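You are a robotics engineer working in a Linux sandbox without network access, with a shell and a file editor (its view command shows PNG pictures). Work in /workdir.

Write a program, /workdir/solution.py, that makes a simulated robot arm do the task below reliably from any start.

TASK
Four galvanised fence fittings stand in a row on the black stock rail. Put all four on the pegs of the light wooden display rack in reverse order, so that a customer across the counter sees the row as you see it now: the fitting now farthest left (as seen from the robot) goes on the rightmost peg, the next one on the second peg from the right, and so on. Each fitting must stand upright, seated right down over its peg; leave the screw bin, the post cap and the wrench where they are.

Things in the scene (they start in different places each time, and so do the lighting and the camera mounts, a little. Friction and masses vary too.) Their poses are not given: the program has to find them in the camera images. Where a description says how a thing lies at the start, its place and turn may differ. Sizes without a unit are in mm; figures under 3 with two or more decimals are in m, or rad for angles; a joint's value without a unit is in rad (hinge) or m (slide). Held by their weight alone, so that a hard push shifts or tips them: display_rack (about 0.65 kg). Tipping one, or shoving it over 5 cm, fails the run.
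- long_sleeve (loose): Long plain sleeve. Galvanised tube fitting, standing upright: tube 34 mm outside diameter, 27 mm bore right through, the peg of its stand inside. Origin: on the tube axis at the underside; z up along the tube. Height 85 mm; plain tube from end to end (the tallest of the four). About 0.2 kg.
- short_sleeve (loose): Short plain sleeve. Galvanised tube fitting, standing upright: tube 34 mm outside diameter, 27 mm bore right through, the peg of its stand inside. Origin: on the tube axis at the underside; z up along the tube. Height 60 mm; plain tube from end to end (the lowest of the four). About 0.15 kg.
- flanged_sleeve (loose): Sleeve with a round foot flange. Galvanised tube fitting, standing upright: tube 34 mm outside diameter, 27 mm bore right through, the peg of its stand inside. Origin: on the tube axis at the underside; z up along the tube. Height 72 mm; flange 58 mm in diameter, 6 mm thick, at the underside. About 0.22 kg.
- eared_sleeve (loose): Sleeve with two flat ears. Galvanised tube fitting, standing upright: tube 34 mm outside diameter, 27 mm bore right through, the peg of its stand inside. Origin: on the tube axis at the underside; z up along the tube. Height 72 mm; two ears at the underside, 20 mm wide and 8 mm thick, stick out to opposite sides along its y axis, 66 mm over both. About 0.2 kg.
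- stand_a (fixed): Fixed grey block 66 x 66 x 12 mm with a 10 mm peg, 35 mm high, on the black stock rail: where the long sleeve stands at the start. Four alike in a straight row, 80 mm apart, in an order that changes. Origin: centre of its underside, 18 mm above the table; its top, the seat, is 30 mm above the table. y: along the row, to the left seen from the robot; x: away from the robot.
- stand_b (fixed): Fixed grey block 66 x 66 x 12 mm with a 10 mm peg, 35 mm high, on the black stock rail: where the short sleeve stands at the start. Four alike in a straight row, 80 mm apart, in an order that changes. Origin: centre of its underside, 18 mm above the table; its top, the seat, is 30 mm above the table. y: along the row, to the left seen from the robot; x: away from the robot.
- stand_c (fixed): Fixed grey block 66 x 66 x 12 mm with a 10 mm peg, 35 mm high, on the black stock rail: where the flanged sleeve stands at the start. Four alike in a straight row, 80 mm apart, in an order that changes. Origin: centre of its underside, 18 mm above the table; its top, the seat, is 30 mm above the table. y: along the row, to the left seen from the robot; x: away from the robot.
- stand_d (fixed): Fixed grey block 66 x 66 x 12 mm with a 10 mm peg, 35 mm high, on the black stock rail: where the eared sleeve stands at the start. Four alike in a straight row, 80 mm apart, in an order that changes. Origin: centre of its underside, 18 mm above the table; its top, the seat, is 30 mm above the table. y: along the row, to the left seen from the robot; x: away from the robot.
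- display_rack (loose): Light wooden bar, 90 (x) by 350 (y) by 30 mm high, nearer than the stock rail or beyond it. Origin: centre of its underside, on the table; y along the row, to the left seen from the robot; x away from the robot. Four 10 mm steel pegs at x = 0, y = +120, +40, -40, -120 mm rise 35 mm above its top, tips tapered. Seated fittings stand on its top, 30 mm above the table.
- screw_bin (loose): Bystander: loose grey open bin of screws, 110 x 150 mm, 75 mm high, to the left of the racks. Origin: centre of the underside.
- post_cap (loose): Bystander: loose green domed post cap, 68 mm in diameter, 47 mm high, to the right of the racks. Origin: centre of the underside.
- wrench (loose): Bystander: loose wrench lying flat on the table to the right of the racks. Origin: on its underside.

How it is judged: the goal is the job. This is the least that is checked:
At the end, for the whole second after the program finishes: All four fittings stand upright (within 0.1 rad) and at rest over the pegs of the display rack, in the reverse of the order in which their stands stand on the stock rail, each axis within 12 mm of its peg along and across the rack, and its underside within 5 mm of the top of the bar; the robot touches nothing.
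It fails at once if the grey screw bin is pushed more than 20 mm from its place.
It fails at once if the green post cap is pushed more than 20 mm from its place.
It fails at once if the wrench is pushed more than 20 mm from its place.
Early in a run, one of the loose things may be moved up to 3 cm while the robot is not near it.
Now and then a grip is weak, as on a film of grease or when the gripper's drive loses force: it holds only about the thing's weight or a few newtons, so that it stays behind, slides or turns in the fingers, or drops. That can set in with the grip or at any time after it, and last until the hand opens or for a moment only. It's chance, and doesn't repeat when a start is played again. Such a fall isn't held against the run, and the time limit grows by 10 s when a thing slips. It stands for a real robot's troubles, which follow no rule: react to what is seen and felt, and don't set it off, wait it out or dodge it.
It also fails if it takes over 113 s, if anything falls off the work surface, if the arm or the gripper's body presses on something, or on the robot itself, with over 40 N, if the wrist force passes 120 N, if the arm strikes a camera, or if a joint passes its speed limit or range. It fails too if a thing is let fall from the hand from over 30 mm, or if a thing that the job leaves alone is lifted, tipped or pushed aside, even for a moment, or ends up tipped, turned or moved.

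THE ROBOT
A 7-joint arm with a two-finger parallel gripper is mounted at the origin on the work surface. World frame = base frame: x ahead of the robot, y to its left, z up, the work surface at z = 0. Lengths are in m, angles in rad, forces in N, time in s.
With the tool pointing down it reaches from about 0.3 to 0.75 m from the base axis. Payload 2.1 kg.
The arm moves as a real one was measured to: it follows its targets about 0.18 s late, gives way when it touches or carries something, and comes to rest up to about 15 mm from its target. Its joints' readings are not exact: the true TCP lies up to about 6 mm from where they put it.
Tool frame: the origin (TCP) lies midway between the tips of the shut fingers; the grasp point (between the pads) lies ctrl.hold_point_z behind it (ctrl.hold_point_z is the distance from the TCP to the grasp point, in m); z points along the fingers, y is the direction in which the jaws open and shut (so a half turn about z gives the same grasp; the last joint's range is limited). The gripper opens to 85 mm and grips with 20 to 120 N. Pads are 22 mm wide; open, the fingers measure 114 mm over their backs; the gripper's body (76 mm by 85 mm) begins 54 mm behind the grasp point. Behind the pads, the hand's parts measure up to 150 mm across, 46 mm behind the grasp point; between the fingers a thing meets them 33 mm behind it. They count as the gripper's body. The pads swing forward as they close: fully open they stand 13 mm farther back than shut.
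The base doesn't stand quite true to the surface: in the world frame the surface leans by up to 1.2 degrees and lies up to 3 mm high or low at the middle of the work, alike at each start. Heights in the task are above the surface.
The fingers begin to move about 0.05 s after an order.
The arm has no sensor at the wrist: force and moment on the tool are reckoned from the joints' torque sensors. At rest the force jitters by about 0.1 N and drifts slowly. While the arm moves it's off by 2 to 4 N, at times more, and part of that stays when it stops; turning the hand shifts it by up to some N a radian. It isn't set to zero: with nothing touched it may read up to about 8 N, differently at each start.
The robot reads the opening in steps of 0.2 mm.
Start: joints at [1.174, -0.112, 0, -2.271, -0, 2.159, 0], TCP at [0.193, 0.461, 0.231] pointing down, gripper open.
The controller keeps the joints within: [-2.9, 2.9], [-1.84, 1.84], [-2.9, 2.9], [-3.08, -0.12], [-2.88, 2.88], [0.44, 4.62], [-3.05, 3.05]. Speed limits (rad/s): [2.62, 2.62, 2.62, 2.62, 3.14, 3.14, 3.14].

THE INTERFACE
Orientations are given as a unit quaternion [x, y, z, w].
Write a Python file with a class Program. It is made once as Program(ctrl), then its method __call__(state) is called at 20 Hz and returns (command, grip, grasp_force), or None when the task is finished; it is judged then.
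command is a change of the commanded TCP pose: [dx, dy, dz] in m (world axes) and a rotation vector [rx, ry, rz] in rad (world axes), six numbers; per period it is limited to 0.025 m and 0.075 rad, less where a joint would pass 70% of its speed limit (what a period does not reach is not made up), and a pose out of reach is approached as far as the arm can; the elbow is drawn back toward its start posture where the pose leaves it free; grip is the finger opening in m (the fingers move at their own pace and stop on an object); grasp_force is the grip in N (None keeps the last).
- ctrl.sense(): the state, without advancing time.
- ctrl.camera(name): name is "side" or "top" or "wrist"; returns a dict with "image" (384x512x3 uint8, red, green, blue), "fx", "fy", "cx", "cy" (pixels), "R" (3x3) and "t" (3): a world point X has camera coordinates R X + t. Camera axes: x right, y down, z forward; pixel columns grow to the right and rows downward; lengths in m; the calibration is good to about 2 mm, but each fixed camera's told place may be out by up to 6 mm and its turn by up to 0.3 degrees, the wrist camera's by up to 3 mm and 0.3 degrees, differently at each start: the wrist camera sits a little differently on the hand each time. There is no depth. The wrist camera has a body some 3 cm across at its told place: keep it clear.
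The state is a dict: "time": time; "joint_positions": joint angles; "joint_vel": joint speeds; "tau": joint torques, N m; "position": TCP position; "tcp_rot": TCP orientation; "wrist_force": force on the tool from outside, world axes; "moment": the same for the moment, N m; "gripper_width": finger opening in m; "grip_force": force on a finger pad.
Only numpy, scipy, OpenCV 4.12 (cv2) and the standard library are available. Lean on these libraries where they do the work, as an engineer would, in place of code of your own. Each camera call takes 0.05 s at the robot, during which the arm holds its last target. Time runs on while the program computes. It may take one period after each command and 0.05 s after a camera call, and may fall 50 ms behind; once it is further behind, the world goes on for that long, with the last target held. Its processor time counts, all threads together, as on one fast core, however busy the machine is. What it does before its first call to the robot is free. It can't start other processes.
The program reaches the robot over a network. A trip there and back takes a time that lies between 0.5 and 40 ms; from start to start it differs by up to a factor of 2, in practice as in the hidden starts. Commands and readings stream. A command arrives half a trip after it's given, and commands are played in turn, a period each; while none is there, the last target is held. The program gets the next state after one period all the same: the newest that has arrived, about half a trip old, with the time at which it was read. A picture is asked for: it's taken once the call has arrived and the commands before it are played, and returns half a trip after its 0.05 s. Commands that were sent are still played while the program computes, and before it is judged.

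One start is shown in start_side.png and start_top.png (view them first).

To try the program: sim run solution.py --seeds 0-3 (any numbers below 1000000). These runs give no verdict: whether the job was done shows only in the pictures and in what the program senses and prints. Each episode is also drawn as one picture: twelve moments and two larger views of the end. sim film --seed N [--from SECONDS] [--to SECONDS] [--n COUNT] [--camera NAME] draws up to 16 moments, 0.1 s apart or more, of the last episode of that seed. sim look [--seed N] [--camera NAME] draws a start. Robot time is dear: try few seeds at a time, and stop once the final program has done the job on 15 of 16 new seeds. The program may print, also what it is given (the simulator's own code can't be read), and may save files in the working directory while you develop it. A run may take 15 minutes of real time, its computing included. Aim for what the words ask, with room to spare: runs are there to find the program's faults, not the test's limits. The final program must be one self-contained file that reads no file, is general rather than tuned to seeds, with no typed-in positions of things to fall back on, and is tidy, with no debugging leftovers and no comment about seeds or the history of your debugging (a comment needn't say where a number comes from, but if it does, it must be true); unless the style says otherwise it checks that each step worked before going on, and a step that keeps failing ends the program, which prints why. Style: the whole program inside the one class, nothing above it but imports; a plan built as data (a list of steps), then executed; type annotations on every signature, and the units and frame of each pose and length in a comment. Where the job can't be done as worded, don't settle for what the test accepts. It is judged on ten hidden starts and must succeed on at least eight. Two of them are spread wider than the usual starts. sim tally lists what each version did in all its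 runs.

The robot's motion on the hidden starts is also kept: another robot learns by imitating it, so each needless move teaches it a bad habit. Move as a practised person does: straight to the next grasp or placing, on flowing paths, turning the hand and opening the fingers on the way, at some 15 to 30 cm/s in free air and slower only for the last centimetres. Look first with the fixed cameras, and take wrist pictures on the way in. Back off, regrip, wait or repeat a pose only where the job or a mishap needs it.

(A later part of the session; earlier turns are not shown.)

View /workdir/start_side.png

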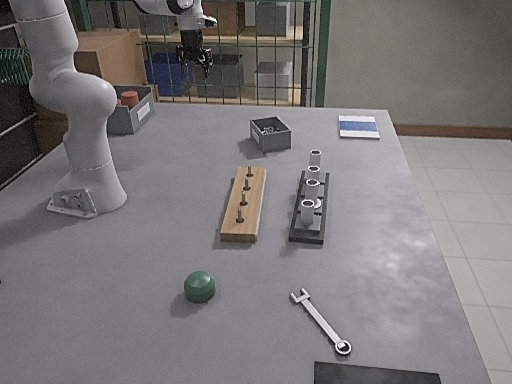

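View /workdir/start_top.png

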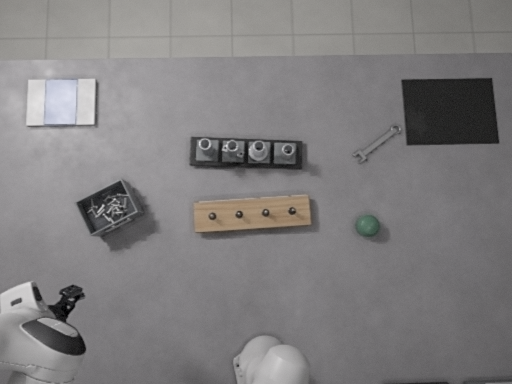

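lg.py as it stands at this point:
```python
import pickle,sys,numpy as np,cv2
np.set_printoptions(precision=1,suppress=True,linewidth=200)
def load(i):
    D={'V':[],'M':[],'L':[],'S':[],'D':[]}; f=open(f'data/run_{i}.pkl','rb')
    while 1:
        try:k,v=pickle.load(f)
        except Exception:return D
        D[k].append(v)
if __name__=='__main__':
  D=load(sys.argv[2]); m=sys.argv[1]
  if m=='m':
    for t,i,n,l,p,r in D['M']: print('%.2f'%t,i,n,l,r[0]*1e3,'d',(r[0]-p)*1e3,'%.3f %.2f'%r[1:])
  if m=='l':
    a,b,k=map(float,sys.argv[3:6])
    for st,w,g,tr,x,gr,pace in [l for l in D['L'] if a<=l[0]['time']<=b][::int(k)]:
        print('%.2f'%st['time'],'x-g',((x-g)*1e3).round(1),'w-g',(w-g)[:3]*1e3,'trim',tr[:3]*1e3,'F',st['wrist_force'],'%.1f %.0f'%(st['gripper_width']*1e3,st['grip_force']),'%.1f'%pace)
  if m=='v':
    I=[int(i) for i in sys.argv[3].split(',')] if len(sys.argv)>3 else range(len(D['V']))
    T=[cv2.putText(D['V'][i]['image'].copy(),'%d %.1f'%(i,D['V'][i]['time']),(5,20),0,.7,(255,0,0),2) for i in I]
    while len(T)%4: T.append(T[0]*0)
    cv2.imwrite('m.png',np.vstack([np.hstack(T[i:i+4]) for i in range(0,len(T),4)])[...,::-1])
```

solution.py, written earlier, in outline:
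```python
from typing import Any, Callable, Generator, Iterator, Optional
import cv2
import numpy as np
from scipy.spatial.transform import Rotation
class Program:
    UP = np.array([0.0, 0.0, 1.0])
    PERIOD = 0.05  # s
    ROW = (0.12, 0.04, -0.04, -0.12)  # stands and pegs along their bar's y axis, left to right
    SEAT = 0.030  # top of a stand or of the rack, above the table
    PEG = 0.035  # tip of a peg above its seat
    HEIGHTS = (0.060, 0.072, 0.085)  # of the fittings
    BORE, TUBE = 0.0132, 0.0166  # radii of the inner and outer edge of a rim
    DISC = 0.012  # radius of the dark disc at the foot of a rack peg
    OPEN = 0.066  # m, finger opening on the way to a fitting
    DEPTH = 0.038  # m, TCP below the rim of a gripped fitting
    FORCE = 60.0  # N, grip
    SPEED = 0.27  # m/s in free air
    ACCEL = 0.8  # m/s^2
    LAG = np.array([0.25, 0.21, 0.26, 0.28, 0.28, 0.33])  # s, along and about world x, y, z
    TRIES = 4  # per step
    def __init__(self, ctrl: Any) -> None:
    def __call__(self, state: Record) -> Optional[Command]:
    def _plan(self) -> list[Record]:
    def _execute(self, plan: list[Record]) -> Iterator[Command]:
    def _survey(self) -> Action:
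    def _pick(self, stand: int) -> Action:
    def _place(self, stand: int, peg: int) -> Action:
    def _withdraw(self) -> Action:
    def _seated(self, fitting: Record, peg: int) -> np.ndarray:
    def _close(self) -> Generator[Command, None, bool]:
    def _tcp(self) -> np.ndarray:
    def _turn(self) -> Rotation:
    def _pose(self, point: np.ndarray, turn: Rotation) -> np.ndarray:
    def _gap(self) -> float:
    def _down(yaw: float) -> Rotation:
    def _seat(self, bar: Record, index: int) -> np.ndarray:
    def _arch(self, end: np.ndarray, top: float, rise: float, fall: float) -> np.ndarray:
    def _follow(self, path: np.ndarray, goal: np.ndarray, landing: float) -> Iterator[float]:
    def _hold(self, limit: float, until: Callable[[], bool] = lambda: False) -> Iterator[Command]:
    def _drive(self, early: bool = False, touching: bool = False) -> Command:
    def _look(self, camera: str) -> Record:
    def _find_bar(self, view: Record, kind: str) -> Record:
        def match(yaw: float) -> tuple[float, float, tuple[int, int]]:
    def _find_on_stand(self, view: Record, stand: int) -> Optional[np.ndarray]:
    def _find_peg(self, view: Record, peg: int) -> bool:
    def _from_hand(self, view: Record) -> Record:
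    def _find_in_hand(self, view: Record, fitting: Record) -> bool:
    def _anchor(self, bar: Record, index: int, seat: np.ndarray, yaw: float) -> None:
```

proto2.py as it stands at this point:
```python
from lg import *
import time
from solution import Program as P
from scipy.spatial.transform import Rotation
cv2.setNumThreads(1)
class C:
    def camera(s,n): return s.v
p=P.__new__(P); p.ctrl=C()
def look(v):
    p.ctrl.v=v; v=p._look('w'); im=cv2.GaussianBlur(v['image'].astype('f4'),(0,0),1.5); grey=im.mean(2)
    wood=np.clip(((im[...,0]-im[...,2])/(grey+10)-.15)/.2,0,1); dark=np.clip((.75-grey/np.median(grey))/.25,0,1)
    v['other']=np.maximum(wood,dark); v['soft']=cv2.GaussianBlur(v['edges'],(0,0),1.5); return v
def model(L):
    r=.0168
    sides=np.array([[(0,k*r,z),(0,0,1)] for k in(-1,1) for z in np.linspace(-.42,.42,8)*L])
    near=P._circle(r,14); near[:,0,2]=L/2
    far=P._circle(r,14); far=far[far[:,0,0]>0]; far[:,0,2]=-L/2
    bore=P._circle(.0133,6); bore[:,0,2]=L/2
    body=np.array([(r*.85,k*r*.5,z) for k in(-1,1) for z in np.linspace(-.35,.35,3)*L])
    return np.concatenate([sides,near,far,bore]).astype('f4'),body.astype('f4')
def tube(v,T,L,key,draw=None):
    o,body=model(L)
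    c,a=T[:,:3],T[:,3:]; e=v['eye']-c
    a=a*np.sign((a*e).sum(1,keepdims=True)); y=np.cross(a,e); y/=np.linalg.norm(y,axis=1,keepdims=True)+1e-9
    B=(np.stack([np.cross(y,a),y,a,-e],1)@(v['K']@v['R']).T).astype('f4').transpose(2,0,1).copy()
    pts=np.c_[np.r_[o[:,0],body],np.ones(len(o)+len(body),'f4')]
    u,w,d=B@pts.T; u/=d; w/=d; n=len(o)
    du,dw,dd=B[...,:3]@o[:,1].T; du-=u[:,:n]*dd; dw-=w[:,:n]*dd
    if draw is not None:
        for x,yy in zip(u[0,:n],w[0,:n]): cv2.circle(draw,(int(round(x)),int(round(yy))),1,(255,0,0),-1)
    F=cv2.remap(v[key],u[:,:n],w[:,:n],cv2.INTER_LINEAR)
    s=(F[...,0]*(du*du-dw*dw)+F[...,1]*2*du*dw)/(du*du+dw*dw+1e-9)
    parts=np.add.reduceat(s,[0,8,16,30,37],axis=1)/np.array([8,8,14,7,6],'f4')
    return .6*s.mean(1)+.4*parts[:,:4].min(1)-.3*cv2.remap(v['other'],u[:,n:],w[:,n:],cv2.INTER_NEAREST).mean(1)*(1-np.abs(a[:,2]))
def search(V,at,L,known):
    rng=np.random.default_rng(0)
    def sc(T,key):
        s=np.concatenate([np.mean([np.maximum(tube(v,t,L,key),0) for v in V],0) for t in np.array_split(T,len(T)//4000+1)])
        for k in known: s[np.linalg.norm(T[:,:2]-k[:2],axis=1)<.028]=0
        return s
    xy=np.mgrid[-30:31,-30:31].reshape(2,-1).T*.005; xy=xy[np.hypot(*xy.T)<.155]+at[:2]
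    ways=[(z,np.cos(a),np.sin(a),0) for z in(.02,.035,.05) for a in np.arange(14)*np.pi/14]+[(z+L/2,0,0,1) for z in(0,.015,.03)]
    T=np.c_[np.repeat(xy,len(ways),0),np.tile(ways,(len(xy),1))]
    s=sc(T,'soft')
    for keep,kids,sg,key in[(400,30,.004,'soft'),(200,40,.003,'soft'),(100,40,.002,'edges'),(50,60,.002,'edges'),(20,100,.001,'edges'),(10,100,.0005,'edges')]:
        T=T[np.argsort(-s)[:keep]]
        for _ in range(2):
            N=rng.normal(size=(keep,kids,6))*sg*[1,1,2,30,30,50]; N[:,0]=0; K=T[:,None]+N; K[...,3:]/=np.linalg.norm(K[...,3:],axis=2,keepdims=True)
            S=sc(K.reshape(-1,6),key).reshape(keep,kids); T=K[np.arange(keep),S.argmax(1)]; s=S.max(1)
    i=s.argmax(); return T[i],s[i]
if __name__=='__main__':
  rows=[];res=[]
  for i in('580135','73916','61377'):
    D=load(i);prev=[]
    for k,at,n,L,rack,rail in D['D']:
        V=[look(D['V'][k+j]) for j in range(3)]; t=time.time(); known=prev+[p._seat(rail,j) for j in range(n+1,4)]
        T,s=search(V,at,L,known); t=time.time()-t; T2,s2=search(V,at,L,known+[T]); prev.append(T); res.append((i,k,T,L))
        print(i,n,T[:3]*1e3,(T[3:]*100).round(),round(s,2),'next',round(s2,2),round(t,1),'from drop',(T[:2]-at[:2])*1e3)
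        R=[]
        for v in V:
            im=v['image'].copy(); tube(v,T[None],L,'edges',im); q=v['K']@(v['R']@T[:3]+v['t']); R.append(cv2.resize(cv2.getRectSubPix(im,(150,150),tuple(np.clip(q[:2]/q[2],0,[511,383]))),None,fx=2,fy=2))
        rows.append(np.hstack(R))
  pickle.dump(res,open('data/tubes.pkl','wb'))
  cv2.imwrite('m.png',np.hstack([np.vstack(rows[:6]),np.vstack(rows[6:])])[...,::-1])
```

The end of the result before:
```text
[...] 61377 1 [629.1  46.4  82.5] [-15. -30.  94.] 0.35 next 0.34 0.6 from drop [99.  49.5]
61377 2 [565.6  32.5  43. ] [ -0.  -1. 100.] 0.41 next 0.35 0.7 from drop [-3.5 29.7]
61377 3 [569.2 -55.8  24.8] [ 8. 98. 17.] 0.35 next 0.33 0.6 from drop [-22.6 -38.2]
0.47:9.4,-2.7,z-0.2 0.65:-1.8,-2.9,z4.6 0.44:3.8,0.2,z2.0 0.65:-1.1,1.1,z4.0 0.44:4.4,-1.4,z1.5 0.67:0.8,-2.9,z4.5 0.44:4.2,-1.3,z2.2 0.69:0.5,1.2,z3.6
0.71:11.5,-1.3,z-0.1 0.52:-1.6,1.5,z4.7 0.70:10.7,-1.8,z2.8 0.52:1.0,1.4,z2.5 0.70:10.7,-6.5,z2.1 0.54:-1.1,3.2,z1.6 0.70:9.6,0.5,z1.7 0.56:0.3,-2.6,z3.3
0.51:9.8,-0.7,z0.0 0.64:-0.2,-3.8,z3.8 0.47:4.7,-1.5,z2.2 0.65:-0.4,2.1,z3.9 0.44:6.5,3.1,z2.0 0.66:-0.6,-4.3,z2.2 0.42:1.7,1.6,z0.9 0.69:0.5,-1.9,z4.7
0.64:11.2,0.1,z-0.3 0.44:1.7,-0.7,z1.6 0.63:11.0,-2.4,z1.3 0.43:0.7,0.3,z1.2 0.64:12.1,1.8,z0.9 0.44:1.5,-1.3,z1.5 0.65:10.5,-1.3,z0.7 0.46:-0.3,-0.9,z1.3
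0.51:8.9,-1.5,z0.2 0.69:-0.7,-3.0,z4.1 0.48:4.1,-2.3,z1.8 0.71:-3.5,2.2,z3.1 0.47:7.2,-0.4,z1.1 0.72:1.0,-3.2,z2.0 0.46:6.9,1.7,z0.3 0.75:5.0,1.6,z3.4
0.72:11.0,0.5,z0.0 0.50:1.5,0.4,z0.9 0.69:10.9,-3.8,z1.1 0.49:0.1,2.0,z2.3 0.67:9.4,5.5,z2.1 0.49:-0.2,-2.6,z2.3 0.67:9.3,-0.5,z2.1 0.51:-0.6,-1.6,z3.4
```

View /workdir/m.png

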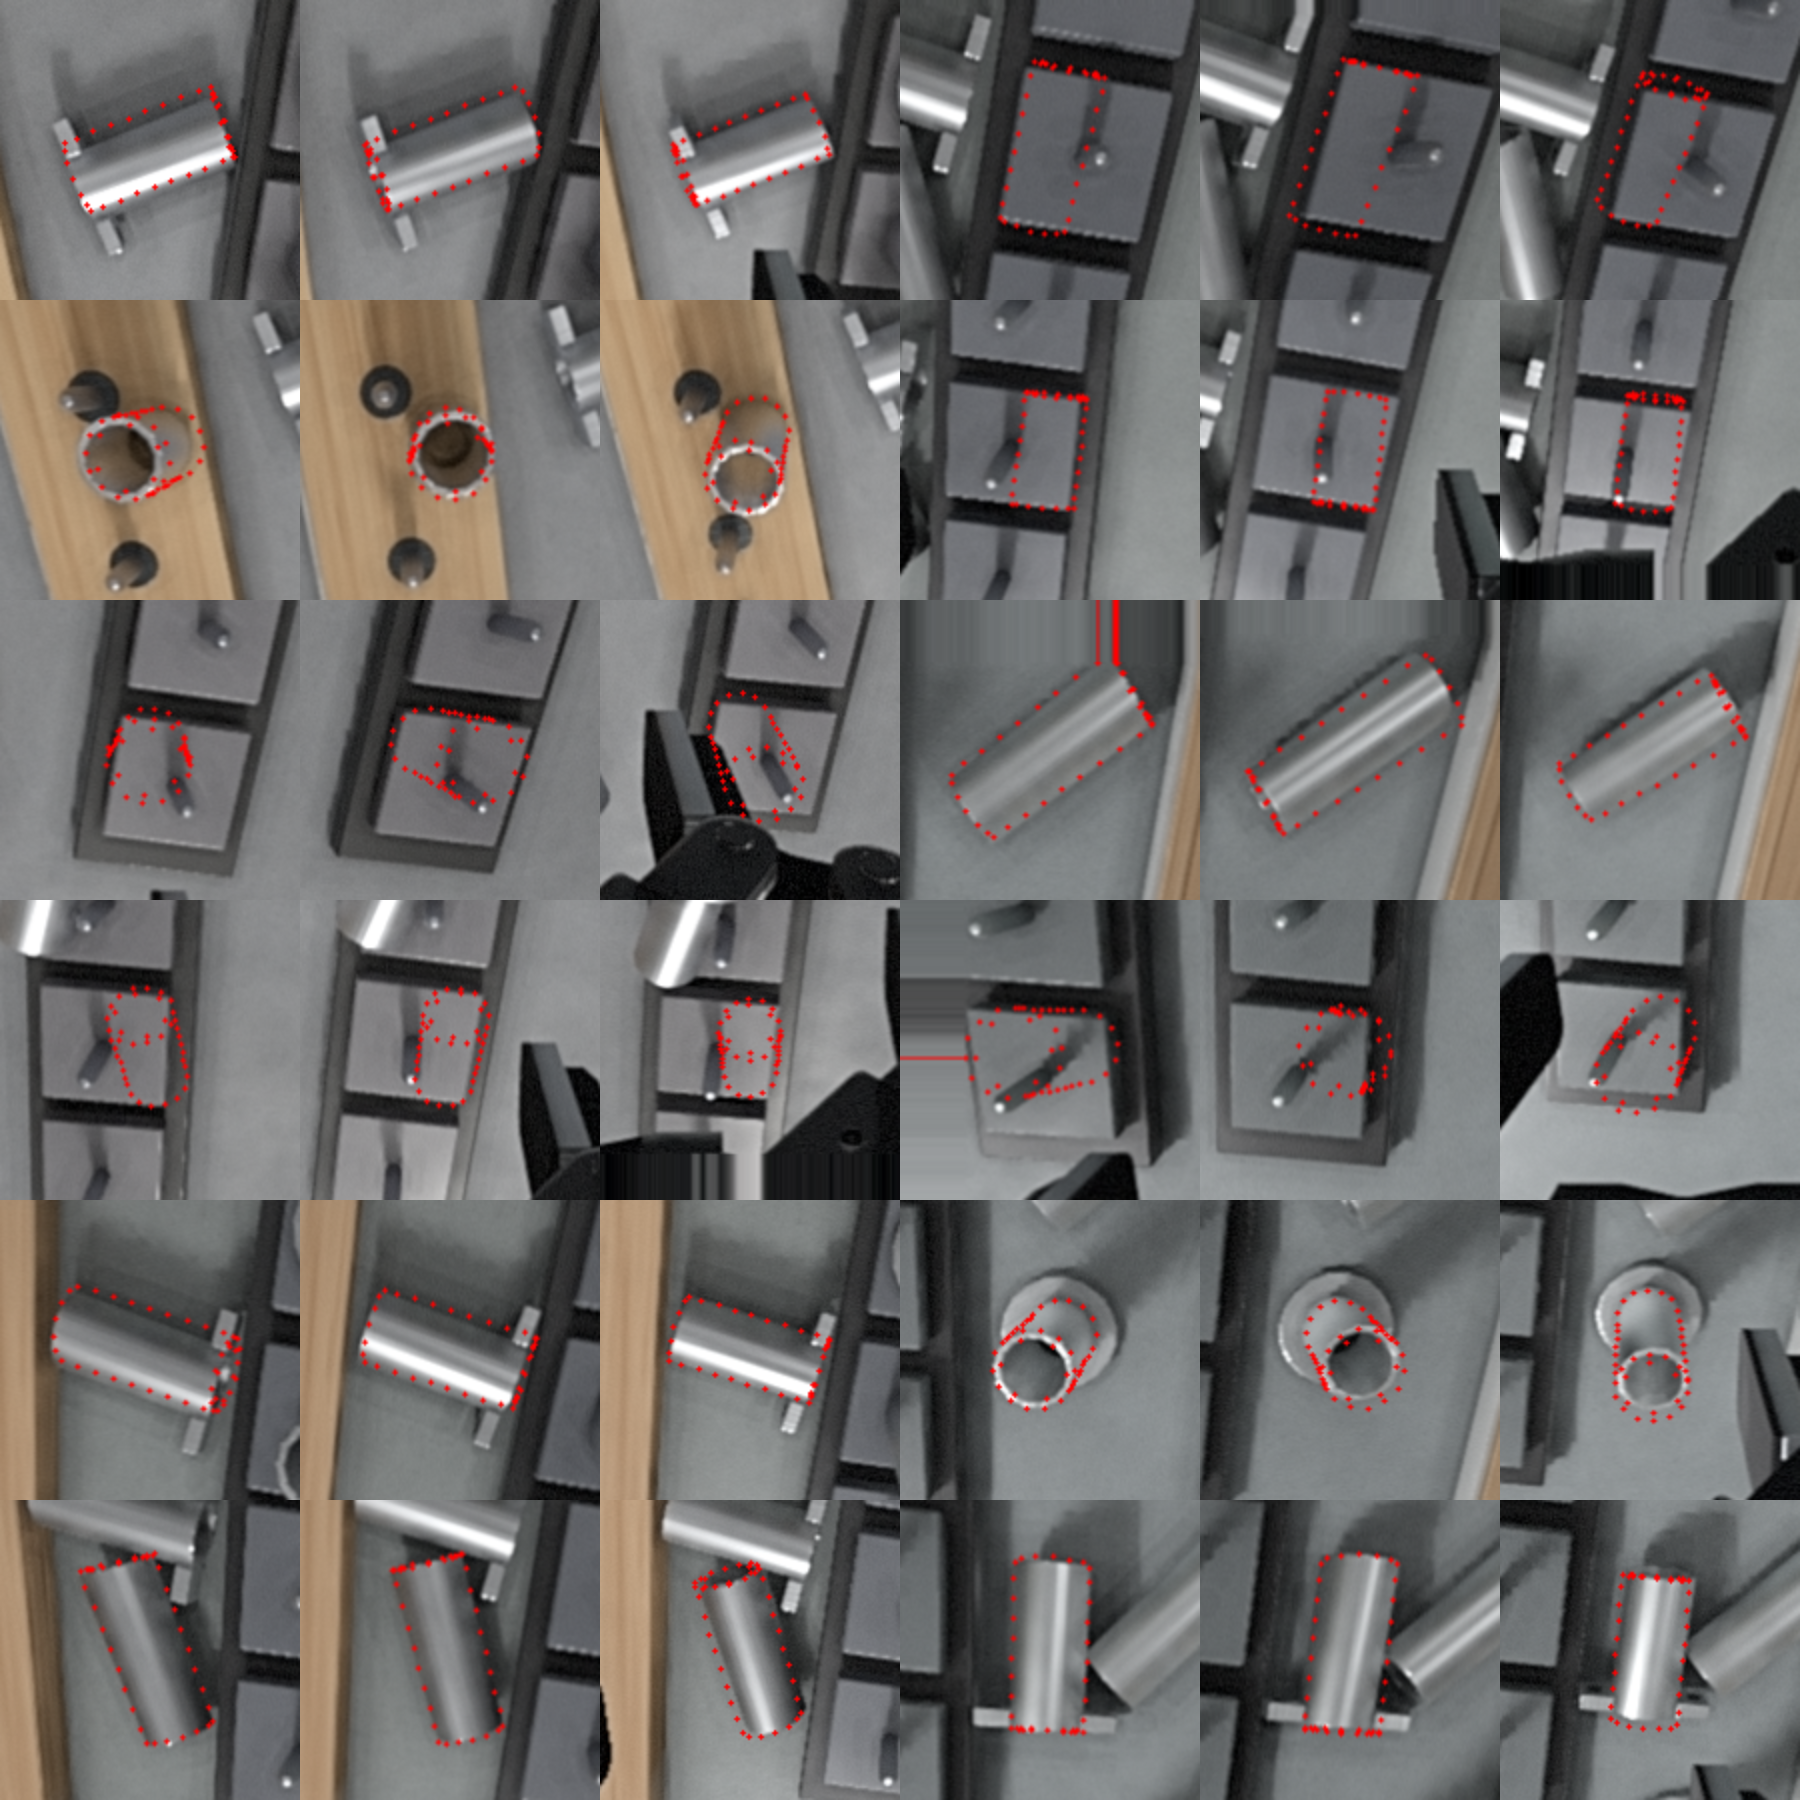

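```bash
cd /workdir; cat > proto2.py <<'E'
from lg import *
import time
from solution import Program as P
from scipy.spatial.transform import Rotation
cv2.setNumThreads(1)
class C:
    def camera(s,n): return s.v
p=P.__new__(P); p.ctrl=C()
def edges(im,knee,blur):
    red = cv2.GaussianBlur(cv2.log(im[..., 0].astype(np.float32) + 20), (0, 0), blur)
    gx, gy = cv2.Sobel(red, -1, 1, 0, scale=1 / 8), cv2.Sobel(red, -1, 0, 1, scale=1 / 8)
    power = gx * gx + gy * gy + knee**2
    return cv2.GaussianBlur(cv2.merge([(gy * gy - gx * gx) / power, -2 * gx * gy / power]), (0, 0), blur)
def ground(X):
    h=np.zeros(X.shape[:-1])
    for bar,isr in((rack,0),(rail,1)):
        u,v=np.moveaxis(np.abs((X-bar['centre'])@Rotation.from_euler('z',bar['yaw']).as_matrix()[:,:2]),-1,0)
        h[(u<.044)&(v<.174)]=.018 if isr else .03
        if isr: h[(u<.032)&(np.abs(np.abs(v-.08)-.04)<.032)]=.03
    return h+(rail['centre'][2]-.03)
def look(v):
    p.ctrl.v=v; v=p._look('w'); im=cv2.GaussianBlur(v['image'].astype('f4'),(0,0),1.5); grey=im.mean(2)
    wood=np.clip(((im[...,0]-im[...,2])/(grey+10)-.15)/.2,0,1); dark=np.clip((.65-grey/np.median(grey))/.2,0,1)
    v['other']=np.maximum(wood,dark); v['edges']=edges(v['image'],.02,.8); v['sheen']=edges(v['image'],.01,1.5)
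    m=np.ones(grey.shape,'f4'); Rz=Rotation.from_euler('z',rail['yaw'])
    for hx,hy,y,z in [(.033,.033,y,z) for y in P.ROW for z in(0,-.012)]+[(.045,.175,0,z) for z in(-.012,-.03)]:
        q=(Rz.apply([(a*hx,y+b*hy,z) for a,b in((1,1),(1,-1),(-1,-1),(-1,1))])+rail['centre']-v['eye'])@(v['K']@v['R']).T
        cv2.polylines(m,[np.int32(np.round(q[:,:2]/q[:,2:]))],True,.4,4)
    v['edges']*=m[...,None]
    v['soft']=cv2.GaussianBlur(v['edges'],(0,0),1.5); return v
def model(L):
    r=.0168
    sides=np.array([[(0,k*r,z),(0,0,1)] for k in(-1,1) for z in np.linspace(-.42,.42,8)*L])
    near=P._circle(r,14); near[:,0,2]=L/2
    far=P._circle(r,14); far=far[far[:,0,0]>0]; far[:,0,2]=-L/2
    bore=P._circle(.0133,10); bore[:,0,2]=L/2
    body=np.array([[(r*np.sqrt(1-k*k),k*r,z),(0,0,1)] for k in(-.6,-.2,.2,.6) for z in np.linspace(-.33,.33,3)*L])
    return np.concatenate([sides,near,far,bore,body]).astype('f4')
def tube(v,T,L,key,draw=None):
    o=model(L)
    c,a=T[:,:3],T[:,3:]; e=v['eye']-c; f=(a*e).sum(1)/np.linalg.norm(e,axis=1)
    a=a*np.sign(f)[:,None]; y=np.cross(a,e); y/=np.linalg.norm(y,axis=1,keepdims=True)+1e-9
    B=(np.stack([np.cross(y,a),y,a,-e],1)@(v['K']@v['R']).T).astype('f4').transpose(2,0,1).copy()
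    u,w,d=B[...,:3]@o[:,0].T+B[...,3:]; u/=d; w/=d; n=47
    du,dw,dd=B[...,:3]@o[:,1].T; du-=u*dd; dw-=w*dd
    if draw is not None:
        for x,yy in zip(u[0,:n],w[0,:n]): cv2.circle(draw,(int(round(x)),int(round(yy))),0,(255,0,0),-1)
    F=np.concatenate([cv2.remap(v[key],u[:,:n],w[:,:n],cv2.INTER_LINEAR),cv2.remap(v['sheen'],u[:,n:],w[:,n:],cv2.INTER_LINEAR)],1)
    s=(F[...,0]*(du*du-dw*dw)+F[...,1]*2*du*dw)/(du*du+dw*dw+1e-9)
    parts=np.add.reduceat(s,[0,8,16,30,37,47],axis=1)/np.array([8,8,14,7,10,12],'f4')
    body=parts[:,5]-1.5*cv2.remap(v['other'],u[:,n:],w[:,n:],cv2.INTER_NEAREST).mean(1)
    return .5*parts[:,:4].mean(1)+.2*parts[:,:4].min(1)+.3*(f*f*np.minimum(parts[:,4],parts[:,2])+(1-f*f)*body)
def gap(T,L):
    a=T[:,3:]; d=a*a[:,2:]-[0,0,1.]+[1e-6,0,0]; d/=np.linalg.norm(d,axis=1,keepdims=True)
    X=(T[:,:3]+.0168*d)[:,None]+a[:,None]*np.linspace(-.5,.5,7)[:,None]*L
    return (X[...,2]-ground(X)).min(1)
def search(V,at,L,known):
    rng=np.random.default_rng(0)
    def sc(T,key):
        s=np.concatenate([np.sort([np.maximum(tube(v,t,L,key),0) for v in V],0).T@[.2,.4,.4] for t in np.array_split(T,len(T)//4000+1)])
        g=gap(T,L); s-=15*np.maximum(-g-.004,0)+8*np.maximum(g-.014,0)
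        for k in known: s[np.linalg.norm(T[:,:2]-k[:2],axis=1)<.03]=0
        return s
    xy=np.mgrid[-34:35,-34:35].reshape(2,-1).T*.005; xy=xy[np.hypot(*xy.T)<.17]+at[:2]
    ways=np.array([(np.cos(a)*np.cos(b),np.sin(a)*np.cos(b),np.sin(b)) for b,n,m in((0,14,1),(.45,24,2),(.9,16,2),(np.pi/2,1,1)) for a in np.arange(n)*m*np.pi/n])
    T=np.c_[np.repeat(xy,len(ways),0),np.zeros(len(xy)*len(ways)),np.tile(ways,(len(xy),1))]; T[:,2]-=gap(T,L)
    s=sc(T,'soft')
    for keep,kids,sg,key in[(600,20,.003,'soft'),(300,30,.003,'soft'),(100,40,.002,'edges'),(50,60,.002,'edges'),(20,100,.001,'edges'),(10,100,.0005,'edges')]:
        T=T[np.argsort(-s)[:keep]]
        for _ in range(2):
            N=rng.normal(size=(keep,kids,6))*sg*[1,1,2,30,30,50]; N[:,0]=0; K=T[:,None]+N; K[...,3:]/=np.linalg.norm(K[...,3:],axis=2,keepdims=True)
            S=sc(K.reshape(-1,6),key).reshape(keep,kids); T=K[np.arange(keep),S.argmax(1)]; s=S.max(1)
    i=s.argmax(); return T[i],s[i]
def ends(V,T,L):
    out=[]
    for sg in(1,-1):
        a=T[3:]*sg; R=Rotation.align_vectors([a],[[0,0,1]])[0]; foot=T[:3]-a*L/2; sh=np.outer(np.linspace(-.005,.005,11),a)
        def S(o,R): return np.mean([P._score(v,o@R.as_matrix().T,foot,sh) for v in V],0).max()
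        fl=np.concatenate([P._circle(.029,32)+[[0,0,z],[0,0,0]] for z in(0,.006)])
        ear=np.array([[(x,k*y,z),(0,1,0)] for x in(-.01,.01) for k in(-1,1) for y in(.021,.026,.031) for z in(0,.008)]+[[(x,k*.033,.004),(0,0,1)] for x in(-.01,.01) for k in(-1,1)])
        out.append((round(float(S(fl,R)),2),round(float(max(S(ear,R*Rotation.from_euler('z',r)) for r in np.arange(12)*np.pi/12)),2)))
    return out
if __name__=='__main__':
  rows=[];res=[]
  for i in('580135','73916','61377'):
    D=load(i);prev=[]
    for k,at,n,L,rack,rail in D['D']:
        V=[look(D['V'][k+j]) for j in range(3)]; t=time.time(); known=prev+[p._seat(rail,j) for j in range(n+1,4)]
        T,s=search(V,at,L,known); t=time.time()-t; T2,s2=search(V,at,L,known+[T]); prev.append(T); res.append((i,k,T,L))
        print(i,n,L,T[:3]*1e3,(T[3:]*100).round(),round(s,2),'next',round(s2,2),round(t,1),'gap',gap(T[None],L)*1e3,ends(V,T,L))
        R=[]
        for v in V:
            im=v['image'].copy(); tube(v,T[None],L,'edges',im); q=v['K']@(v['R']@T[:3]+v['t']); R.append(cv2.resize(cv2.getRectSubPix(im,(150,150),tuple(np.clip(q[:2]/q[2],0,[511,383]))),None,fx=2,fy=2))
        rows.append(np.hstack(R))
  pickle.dump(res,open('data/tubes.pkl','wb'))
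  cv2.imwrite('m.png',np.hstack([np.vstack(rows[:6]),np.vstack(rows[6:])])[...,::-1])
E
OMP_NUM_THREADS=1 OPENBLAS_NUM_THREADS=1 python3 proto2.py
```

View /workdir/m.png

```text
580135 0 0.072 [ 513.9 -118.7   20.1] [94. 35.  3.] 0.53 next 0.29 1.3 gap [4.8] [(0.02, 0.07), (0.21, 0.19)]
580135 1 0.06 [602.4 -72.5  54.4] [  3.   0. 100.] 0.5 next 0.27 1.3 gap [-4.1] [(0.03, 0.17), (0.06, 0.11)]
580135 2 0.085 [573.5  66.   42.2] [-40.  92.   5.] 0.5 next 0.28 1.4 gap [-4.1] [(-0.07, 0.12), (-0.14, 0.23)]
580135 3 0.072 [447.8 -91.3  53.1] [ 39.  86. -33.] 0.35 next 0.26 1.3 gap [-3.3] [(0.09, 0.11), (-0.09, 0.24)]
73916 0 0.072 [593.9 -72.3  21.7] [-93.  35. -12.] 0.52 next 0.23 1.4 gap [5.5] [(0.18, 0.16), (0.14, 0.32)]
73916 1 0.085 [597.6  -7.3  17.4] [-22.  98.   2.] 0.53 next 0.26 1.4 gap [2.3] [(0.07, 0.09), (-0.19, 0.35)]
73916 2 0.072 [607.1 114.   14.2] [ 97. -22.   6.] 0.36 next 0.29 1.3 gap [-0.5] [(0.05, 0.11), (0.24, 0.14)]
73916 3 0.06 [ 613.4 -153.2   11.3] [18. 98.  5.] 0.52 next 0.33 1.2 gap [-1.1] [(0.05, 0.11), (-0.13, 0.27)]
61377 0 0.085 [530.5 -58.2  22.7] [-80. -58.  15.] 0.48 next 0.21 1.4 gap [-3.8] [(-0.03, 0.1), (-0.01, 0.17)]
61377 1 0.06 [459.7  14.3  47.6] [-89.  46.   0.] 0.4 next 0.25 1.3 gap [-3.3] [(0.07, 0.26), (-0.0, 0.09)]
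61377 2 0.072 [566.3  31.3  35.4] [ -3.   3. 100.] 0.48 next 0.27 1.3 gap [-4.] [(0.49, -0.12), (0.07, 0.08)]
61377 3 0.072 [569.8 -55.7  23.4] [ 9. 98. 16.] 0.55 next 0.4 1.4 gap [0.3] [(-0.1, 0.32), (0.12, 0.45)]
```

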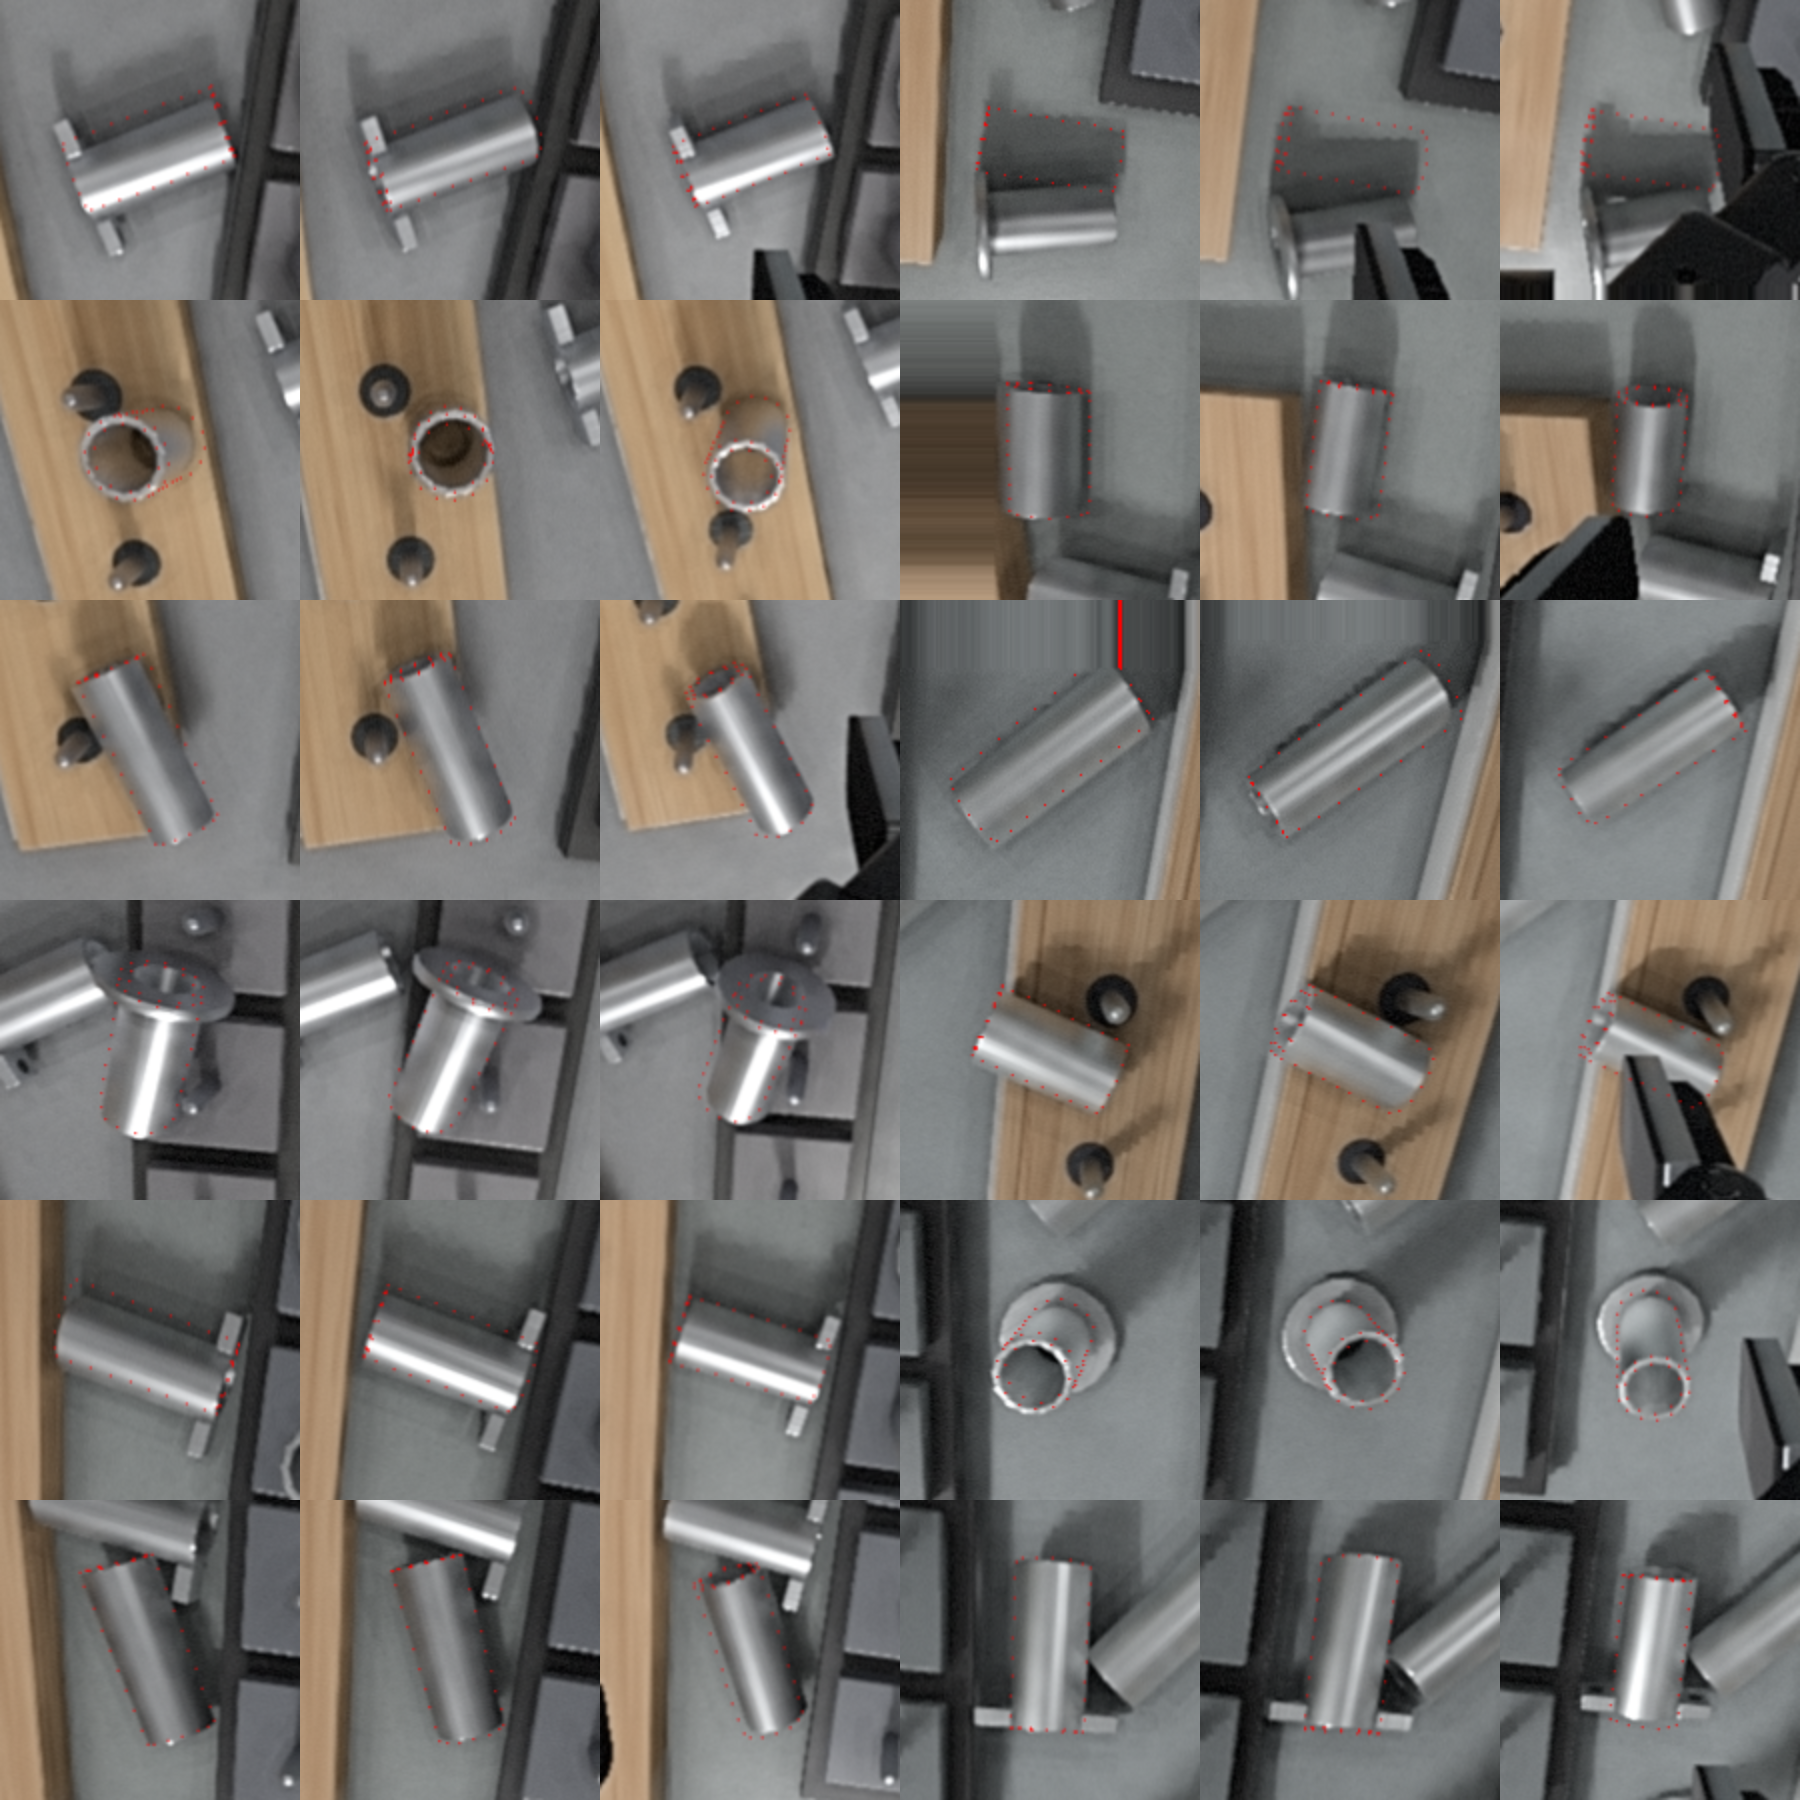

